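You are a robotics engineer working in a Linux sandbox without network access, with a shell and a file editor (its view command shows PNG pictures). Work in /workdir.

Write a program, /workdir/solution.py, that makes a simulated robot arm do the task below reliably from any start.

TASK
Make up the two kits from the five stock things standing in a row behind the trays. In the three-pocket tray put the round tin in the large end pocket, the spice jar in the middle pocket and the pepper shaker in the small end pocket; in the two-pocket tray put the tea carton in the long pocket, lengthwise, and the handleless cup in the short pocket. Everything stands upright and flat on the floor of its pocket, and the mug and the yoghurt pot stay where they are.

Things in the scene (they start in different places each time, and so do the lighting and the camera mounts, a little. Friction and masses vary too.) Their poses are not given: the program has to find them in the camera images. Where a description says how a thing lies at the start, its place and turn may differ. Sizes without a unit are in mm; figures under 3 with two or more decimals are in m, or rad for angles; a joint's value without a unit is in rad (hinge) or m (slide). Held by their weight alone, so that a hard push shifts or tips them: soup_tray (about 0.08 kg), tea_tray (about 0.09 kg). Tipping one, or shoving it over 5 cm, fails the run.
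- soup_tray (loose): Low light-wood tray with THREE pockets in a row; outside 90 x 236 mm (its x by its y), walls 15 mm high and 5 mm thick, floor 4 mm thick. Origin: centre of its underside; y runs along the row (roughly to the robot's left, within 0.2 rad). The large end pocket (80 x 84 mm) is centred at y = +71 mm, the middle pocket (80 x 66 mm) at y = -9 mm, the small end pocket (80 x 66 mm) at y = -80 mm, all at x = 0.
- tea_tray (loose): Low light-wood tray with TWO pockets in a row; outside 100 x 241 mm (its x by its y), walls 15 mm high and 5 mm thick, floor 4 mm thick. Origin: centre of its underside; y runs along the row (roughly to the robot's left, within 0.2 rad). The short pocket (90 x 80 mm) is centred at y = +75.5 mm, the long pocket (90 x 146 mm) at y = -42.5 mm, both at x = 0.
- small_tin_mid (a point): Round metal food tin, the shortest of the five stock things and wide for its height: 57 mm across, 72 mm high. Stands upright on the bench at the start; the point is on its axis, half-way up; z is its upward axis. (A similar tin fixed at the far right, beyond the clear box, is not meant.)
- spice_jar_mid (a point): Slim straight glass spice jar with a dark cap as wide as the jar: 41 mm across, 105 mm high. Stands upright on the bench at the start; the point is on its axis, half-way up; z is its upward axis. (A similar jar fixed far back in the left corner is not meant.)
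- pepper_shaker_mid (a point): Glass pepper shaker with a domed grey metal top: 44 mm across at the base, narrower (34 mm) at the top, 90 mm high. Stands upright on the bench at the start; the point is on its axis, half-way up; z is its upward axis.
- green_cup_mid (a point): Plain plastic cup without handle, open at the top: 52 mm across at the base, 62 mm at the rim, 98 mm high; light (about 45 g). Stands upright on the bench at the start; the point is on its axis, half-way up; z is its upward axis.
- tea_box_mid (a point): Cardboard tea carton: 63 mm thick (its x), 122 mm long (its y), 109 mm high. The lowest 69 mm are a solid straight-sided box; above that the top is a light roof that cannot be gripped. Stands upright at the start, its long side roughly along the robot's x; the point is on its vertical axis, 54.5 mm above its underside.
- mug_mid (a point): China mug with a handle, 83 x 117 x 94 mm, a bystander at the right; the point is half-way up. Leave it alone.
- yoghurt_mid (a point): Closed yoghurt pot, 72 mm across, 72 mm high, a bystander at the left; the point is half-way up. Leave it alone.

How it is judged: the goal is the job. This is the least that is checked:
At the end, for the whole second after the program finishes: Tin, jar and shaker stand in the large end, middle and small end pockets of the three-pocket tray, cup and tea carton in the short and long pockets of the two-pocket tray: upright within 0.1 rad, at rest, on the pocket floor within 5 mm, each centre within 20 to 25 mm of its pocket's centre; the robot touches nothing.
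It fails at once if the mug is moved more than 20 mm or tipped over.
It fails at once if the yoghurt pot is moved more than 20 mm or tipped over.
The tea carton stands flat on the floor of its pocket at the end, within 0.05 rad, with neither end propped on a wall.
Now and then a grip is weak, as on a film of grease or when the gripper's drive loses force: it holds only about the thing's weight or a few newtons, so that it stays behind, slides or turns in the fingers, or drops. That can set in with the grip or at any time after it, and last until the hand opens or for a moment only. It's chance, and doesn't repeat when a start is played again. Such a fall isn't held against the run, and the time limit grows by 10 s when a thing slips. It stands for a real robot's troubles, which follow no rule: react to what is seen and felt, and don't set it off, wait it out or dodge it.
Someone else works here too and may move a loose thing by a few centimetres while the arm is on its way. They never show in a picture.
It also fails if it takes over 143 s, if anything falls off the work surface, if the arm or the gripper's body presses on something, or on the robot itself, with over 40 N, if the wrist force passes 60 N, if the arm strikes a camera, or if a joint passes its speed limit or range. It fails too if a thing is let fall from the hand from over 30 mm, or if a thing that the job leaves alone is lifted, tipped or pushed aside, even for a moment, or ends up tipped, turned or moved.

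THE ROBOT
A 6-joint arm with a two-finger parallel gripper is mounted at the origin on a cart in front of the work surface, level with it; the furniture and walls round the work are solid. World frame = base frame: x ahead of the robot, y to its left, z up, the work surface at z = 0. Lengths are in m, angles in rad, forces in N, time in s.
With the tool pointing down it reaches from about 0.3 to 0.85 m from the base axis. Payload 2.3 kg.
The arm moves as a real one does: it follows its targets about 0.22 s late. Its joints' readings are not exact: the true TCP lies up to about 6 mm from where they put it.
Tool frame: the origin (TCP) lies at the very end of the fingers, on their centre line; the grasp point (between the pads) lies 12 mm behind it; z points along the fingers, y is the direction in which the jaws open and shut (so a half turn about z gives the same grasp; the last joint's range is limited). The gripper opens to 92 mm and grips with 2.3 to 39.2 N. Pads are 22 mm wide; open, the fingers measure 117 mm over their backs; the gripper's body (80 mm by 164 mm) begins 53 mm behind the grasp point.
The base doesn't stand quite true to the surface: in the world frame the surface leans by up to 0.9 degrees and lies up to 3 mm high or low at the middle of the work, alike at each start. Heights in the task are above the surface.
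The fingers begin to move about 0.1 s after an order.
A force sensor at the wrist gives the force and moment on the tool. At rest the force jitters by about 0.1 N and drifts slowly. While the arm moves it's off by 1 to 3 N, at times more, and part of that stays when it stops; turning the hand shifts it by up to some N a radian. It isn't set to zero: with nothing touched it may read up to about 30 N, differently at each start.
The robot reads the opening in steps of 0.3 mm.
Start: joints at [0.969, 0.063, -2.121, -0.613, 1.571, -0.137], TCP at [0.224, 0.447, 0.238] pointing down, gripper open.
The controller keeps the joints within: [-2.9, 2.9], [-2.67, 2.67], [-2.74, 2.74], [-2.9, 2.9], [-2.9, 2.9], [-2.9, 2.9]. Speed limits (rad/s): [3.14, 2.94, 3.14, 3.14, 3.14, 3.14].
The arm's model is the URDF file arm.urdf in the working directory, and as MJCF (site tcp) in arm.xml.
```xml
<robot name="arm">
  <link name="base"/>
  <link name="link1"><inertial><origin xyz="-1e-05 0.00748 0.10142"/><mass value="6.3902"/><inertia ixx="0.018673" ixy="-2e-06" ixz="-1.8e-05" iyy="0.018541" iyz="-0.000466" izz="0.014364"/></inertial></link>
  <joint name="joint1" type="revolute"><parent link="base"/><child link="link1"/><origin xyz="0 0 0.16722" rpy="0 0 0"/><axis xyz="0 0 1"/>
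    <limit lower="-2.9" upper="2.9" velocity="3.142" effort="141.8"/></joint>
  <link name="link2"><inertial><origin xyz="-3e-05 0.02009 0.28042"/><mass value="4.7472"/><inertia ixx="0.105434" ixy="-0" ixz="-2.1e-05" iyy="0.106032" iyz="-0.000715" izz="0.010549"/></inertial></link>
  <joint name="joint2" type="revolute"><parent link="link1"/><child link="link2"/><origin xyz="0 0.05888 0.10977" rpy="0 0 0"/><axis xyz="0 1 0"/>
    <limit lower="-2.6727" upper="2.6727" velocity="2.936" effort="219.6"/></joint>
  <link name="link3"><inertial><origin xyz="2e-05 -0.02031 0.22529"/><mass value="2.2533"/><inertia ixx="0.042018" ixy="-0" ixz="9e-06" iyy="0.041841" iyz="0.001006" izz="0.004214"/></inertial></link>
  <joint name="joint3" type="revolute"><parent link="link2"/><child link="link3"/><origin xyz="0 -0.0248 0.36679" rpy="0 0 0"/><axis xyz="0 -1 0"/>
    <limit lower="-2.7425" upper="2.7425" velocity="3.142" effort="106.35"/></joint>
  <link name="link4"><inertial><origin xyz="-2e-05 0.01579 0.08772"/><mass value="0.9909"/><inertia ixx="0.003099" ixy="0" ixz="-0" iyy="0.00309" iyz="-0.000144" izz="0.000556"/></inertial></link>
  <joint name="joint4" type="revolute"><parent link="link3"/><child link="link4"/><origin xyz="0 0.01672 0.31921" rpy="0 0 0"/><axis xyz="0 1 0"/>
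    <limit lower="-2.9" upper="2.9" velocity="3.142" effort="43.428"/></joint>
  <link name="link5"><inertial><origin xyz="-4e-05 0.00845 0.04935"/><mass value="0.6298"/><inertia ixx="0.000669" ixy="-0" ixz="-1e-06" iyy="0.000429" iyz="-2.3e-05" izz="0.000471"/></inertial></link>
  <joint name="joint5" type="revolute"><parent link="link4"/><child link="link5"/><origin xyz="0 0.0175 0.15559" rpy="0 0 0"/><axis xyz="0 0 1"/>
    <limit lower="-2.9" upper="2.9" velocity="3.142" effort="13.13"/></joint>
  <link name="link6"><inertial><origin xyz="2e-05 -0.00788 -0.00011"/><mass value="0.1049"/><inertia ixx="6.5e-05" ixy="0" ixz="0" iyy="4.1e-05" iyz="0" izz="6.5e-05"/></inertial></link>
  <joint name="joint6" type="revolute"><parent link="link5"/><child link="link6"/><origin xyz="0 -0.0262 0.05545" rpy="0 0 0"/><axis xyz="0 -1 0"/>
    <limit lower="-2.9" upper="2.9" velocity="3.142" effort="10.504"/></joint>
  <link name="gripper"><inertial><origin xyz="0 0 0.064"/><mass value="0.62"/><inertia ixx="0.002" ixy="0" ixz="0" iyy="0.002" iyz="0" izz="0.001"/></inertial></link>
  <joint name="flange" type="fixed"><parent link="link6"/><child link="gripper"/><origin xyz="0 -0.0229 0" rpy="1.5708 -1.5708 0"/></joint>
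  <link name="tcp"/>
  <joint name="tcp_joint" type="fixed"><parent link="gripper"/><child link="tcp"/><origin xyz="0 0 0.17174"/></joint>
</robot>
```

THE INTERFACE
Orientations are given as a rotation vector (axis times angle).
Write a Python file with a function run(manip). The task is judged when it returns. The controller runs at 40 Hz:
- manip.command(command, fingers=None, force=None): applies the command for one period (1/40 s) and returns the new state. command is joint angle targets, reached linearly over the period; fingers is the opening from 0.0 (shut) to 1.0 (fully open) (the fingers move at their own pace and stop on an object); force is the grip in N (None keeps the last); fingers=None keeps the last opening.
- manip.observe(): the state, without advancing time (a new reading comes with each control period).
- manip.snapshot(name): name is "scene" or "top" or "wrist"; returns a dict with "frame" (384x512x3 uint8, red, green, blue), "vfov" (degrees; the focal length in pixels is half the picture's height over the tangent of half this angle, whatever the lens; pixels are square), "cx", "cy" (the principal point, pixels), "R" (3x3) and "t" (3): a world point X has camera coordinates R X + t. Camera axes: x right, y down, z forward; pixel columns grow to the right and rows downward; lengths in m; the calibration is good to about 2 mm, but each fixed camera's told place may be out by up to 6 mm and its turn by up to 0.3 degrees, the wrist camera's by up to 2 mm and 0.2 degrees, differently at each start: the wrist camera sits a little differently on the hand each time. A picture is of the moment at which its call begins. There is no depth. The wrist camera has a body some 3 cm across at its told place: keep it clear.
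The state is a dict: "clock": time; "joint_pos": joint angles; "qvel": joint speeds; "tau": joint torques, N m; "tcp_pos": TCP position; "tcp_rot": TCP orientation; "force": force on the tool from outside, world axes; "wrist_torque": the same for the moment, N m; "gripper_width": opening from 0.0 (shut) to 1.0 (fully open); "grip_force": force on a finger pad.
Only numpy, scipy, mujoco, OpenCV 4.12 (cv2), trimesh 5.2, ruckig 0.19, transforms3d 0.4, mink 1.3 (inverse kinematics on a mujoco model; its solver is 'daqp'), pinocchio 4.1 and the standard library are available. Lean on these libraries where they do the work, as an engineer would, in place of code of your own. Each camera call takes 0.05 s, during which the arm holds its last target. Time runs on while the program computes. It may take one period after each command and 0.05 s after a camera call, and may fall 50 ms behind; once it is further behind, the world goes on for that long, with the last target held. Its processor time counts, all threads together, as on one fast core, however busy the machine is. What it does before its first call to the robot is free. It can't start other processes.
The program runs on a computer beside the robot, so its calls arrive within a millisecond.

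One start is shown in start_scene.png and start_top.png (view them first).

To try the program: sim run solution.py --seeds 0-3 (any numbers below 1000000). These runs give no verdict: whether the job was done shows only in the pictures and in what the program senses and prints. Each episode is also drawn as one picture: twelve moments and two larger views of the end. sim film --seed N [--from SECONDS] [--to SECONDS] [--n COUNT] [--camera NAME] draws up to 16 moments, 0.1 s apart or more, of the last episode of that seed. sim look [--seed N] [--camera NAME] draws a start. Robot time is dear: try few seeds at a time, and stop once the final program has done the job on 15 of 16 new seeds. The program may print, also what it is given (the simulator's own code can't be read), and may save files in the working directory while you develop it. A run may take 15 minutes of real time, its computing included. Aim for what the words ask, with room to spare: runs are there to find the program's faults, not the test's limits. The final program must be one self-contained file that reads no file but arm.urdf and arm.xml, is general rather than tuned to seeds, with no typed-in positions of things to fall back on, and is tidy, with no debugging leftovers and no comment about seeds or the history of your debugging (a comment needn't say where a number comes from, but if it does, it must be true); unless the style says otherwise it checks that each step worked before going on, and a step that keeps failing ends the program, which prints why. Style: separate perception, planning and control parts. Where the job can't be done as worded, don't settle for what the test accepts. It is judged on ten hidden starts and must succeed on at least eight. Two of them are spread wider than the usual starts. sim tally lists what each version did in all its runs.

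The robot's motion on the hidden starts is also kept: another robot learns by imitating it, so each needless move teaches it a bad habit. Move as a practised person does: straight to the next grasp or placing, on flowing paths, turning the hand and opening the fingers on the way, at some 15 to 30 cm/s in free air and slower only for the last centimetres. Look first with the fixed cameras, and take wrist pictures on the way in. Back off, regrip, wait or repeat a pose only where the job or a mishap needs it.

View /workdir/start_scene.png

View /workdir/start_top.png

```bash
cd /workdir; ls -la; cat arm.xml; sim --help; nproc; python -V
```

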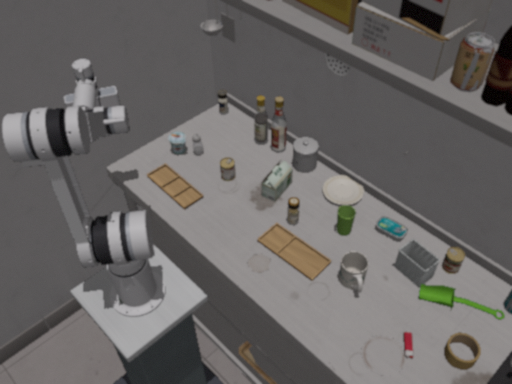

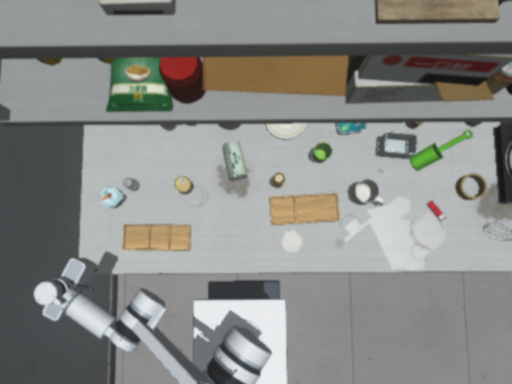

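```text
total 512
drwxr-xr-x  3 agent agent   4096 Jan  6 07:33 .
drwxr-xr-x 23 root  root    4096 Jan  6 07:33 ..
-rw-r--r--  1 agent agent   3055 Jan  1  1970 arm.urdf
-rw-r--r--  1 agent agent   2093 Jan  1  1970 arm.xml
drwxr-xr-x  2 agent agent   4096 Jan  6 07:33 pics
-rw-r--r--  1 agent agent 251557 Jan  1  1970 start_scene.png
-rw-r--r--  1 agent agent 248642 Jan  1  1970 start_top.png
<mujoco model="arm">
  <compiler angle="radian" eulerseq="XYZ"/>
  <worldbody>
    <body name="link1" pos="0 0 0.16722" euler="0 0 0">
      <joint name="joint1" axis="0 0 1" range="-2.9 2.9" armature="4.05"/>
      <inertial pos="-1e-05 0.00748 0.10142" mass="6.3902" fullinertia="0.018673 0.018541 0.014364 -2e-06 -1.8e-05 -0.000466"/>
      <body name="link2" pos="0 0.05888 0.10977" euler="0 0 0">
        <joint name="joint2" axis="0 1 0" range="-2.6727 2.6727" armature="10.9"/>
        <inertial pos="-3e-05 0.02009 0.28042" mass="4.7472" fullinertia="0.105434 0.106032 0.010549 -0 -2.1e-05 -0.000715"/>
        <body name="link3" pos="0 -0.0248 0.36679" euler="0 0 0">
          <joint name="joint3" axis="0 -1 0" range="-2.7425 2.7425" armature="3.7"/>
          <inertial pos="2e-05 -0.02031 0.22529" mass="2.2533" fullinertia="0.042018 0.041841 0.004214 -0 9e-06 0.001006"/>
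          <body name="link4" pos="0 0.01672 0.31921" euler="0 0 0">
            <joint name="joint4" axis="0 1 0" range="-2.9 2.9" armature="0.342"/>
            <inertial pos="-2e-05 0.01579 0.08772" mass="0.9909" fullinertia="0.003099 0.00309 0.000556 0 -0 -0.000144"/>
            <body name="link5" pos="0 0.0175 0.15559" euler="0 0 0">
              <joint name="joint5" axis="0 0 1" range="-2.9 2.9" armature="0.0969"/>
              <inertial pos="-4e-05 0.00845 0.04935" mass="0.6298" fullinertia="0.000669 0.000429 0.000471 -0 -1e-06 -2.3e-05"/>
              <body name="link6" pos="0 -0.0262 0.05545" euler="0 0 0">
                <joint name="joint6" axis="0 -1 0" range="-2.9 2.9" armature="0.0609"/>
                <inertial pos="2e-05 -0.00788 -0.00011" mass="0.1049" fullinertia="6.5e-05 4.1e-05 6.5e-05 0 0 0"/>
                <body name="gripper" pos="0 -0.0229 0" euler="1.5708 -1.5708 0">
                  <inertial pos="0 0 0.064" mass="0.62" diaginertia="0.002 0.002 0.001"/>
                  <site name="tcp" pos="0 0 0.17174"/>
                </body>
              </body>
            </body>
          </body>
        </body>
      </body>
    </body>
  </worldbody>
</mujoco>usage: sim [-h] {run,look,film,tally} ...

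positional arguments:
  {run,look,film,tally}

options:
  -h, --help            show this help message and exit
4
Python 3.13.15
```

```bash
cd /workdir; sim run --help; sim look --help; sim film --help; sim tally --help; ls pics
```

```bash
cd /workdir; python -c "
import cv2
for n in ['scene','top']:
    im=cv2.imread(f'start_{n}.png'); print(im.shape)
im=cv2.imread('start_top.png')[110:280,70:420]
cv2.imwrite('/tmp/a.png',cv2.resize(im,None,fx=4,fy=4,interpolation=cv2.INTER_CUBIC))
im=cv2.imread('start_scene.png')[80:310,100:420]
cv2.imwrite('/tmp/b.png',cv2.resize(im,None,fx=4,fy=4,interpolation=cv2.INTER_CUBIC))
"
```

View /tmp/a.png

View /tmp/b.png

```text
usage: sim run [-h] [--seeds SEEDS] [--film] program

positional arguments:
  program

options:
  -h, --help     show this help message and exit
  --seeds SEEDS
  --film
usage: sim look [-h] [--seed SEED] [--camera CAMERA]

options:
  -h, --help       show this help message and exit
  --seed SEED
  --camera CAMERA
usage: sim film [-h] [--seed SEED] [--from START] [--to STOP] [--n N]
                [--camera CAMERA]

options:
  -h, --help       show this help message and exit
  --seed SEED
  --from START
  --to STOP
  --n N
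  --camera CAMERA
usage: sim tally [-h] [program]

positional arguments:
  program

options:
  -h, --help  show this help message and exit
```

```text
(384, 512, 3)
(384, 512, 3)
```

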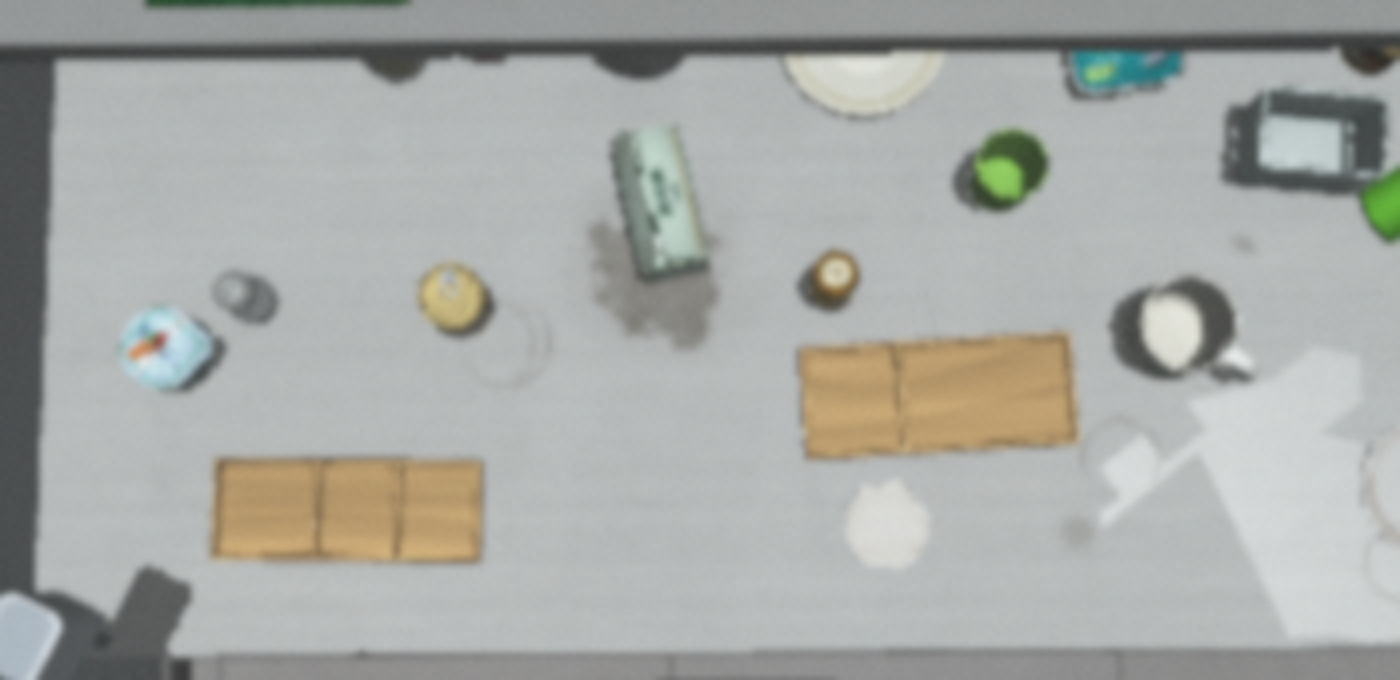

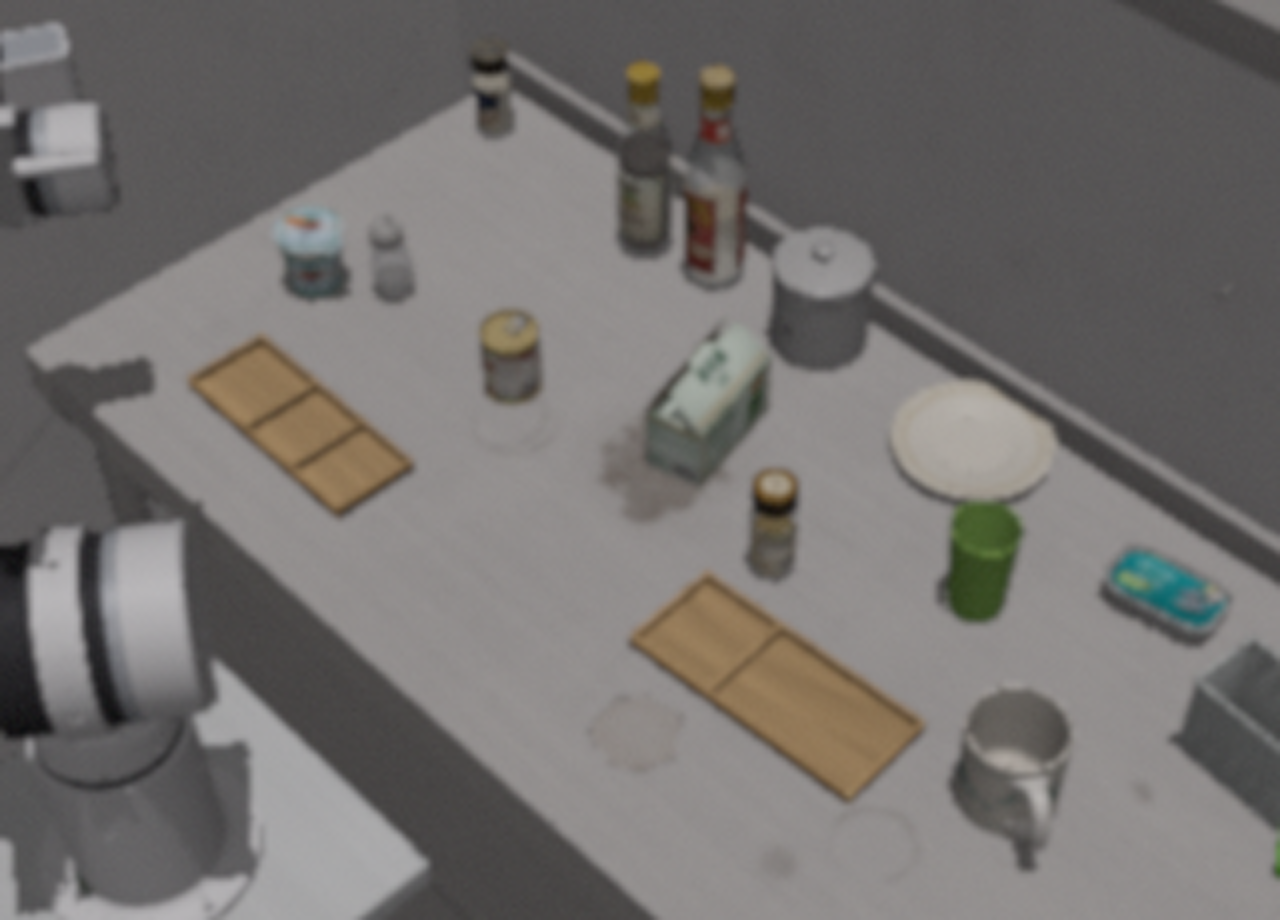

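```bash
cd /workdir; for s in 1 2 3; do time sim look --seed $s; done; sim look --seed 1 --camera wrist;  sim look --seed 1 --camera top; ls -la pics
```

```text
picture: /workdir/pics/look_1.png
picture: /workdir/pics/look_2.png
picture: /workdir/pics/look_3.png
picture: /workdir/pics/look_4.png
picture: /workdir/pics/look_5.png
total 1240
drwxr-xr-x 2 agent agent   4096 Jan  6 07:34 .
drwxr-xr-x 3 agent agent   4096 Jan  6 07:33 ..
-rw-r--r-- 1 agent agent 247219 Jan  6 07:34 look_1.png
-rw-r--r-- 1 agent agent 253761 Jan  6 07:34 look_2.png
-rw-r--r-- 1 agent agent 252547 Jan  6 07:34 look_3.png
-rw-r--r-- 1 agent agent 246599 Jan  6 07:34 look_4.png
-rw-r--r-- 1 agent agent 251139 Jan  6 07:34 look_5.png

real	0m3.638s
user	0m0.016s
sys	0m0.009s

real	0m1.883s
user	0m0.020s
sys	0m0.004s

real	0m1.881s
user	0m0.024s
sys	0m0.000s
```

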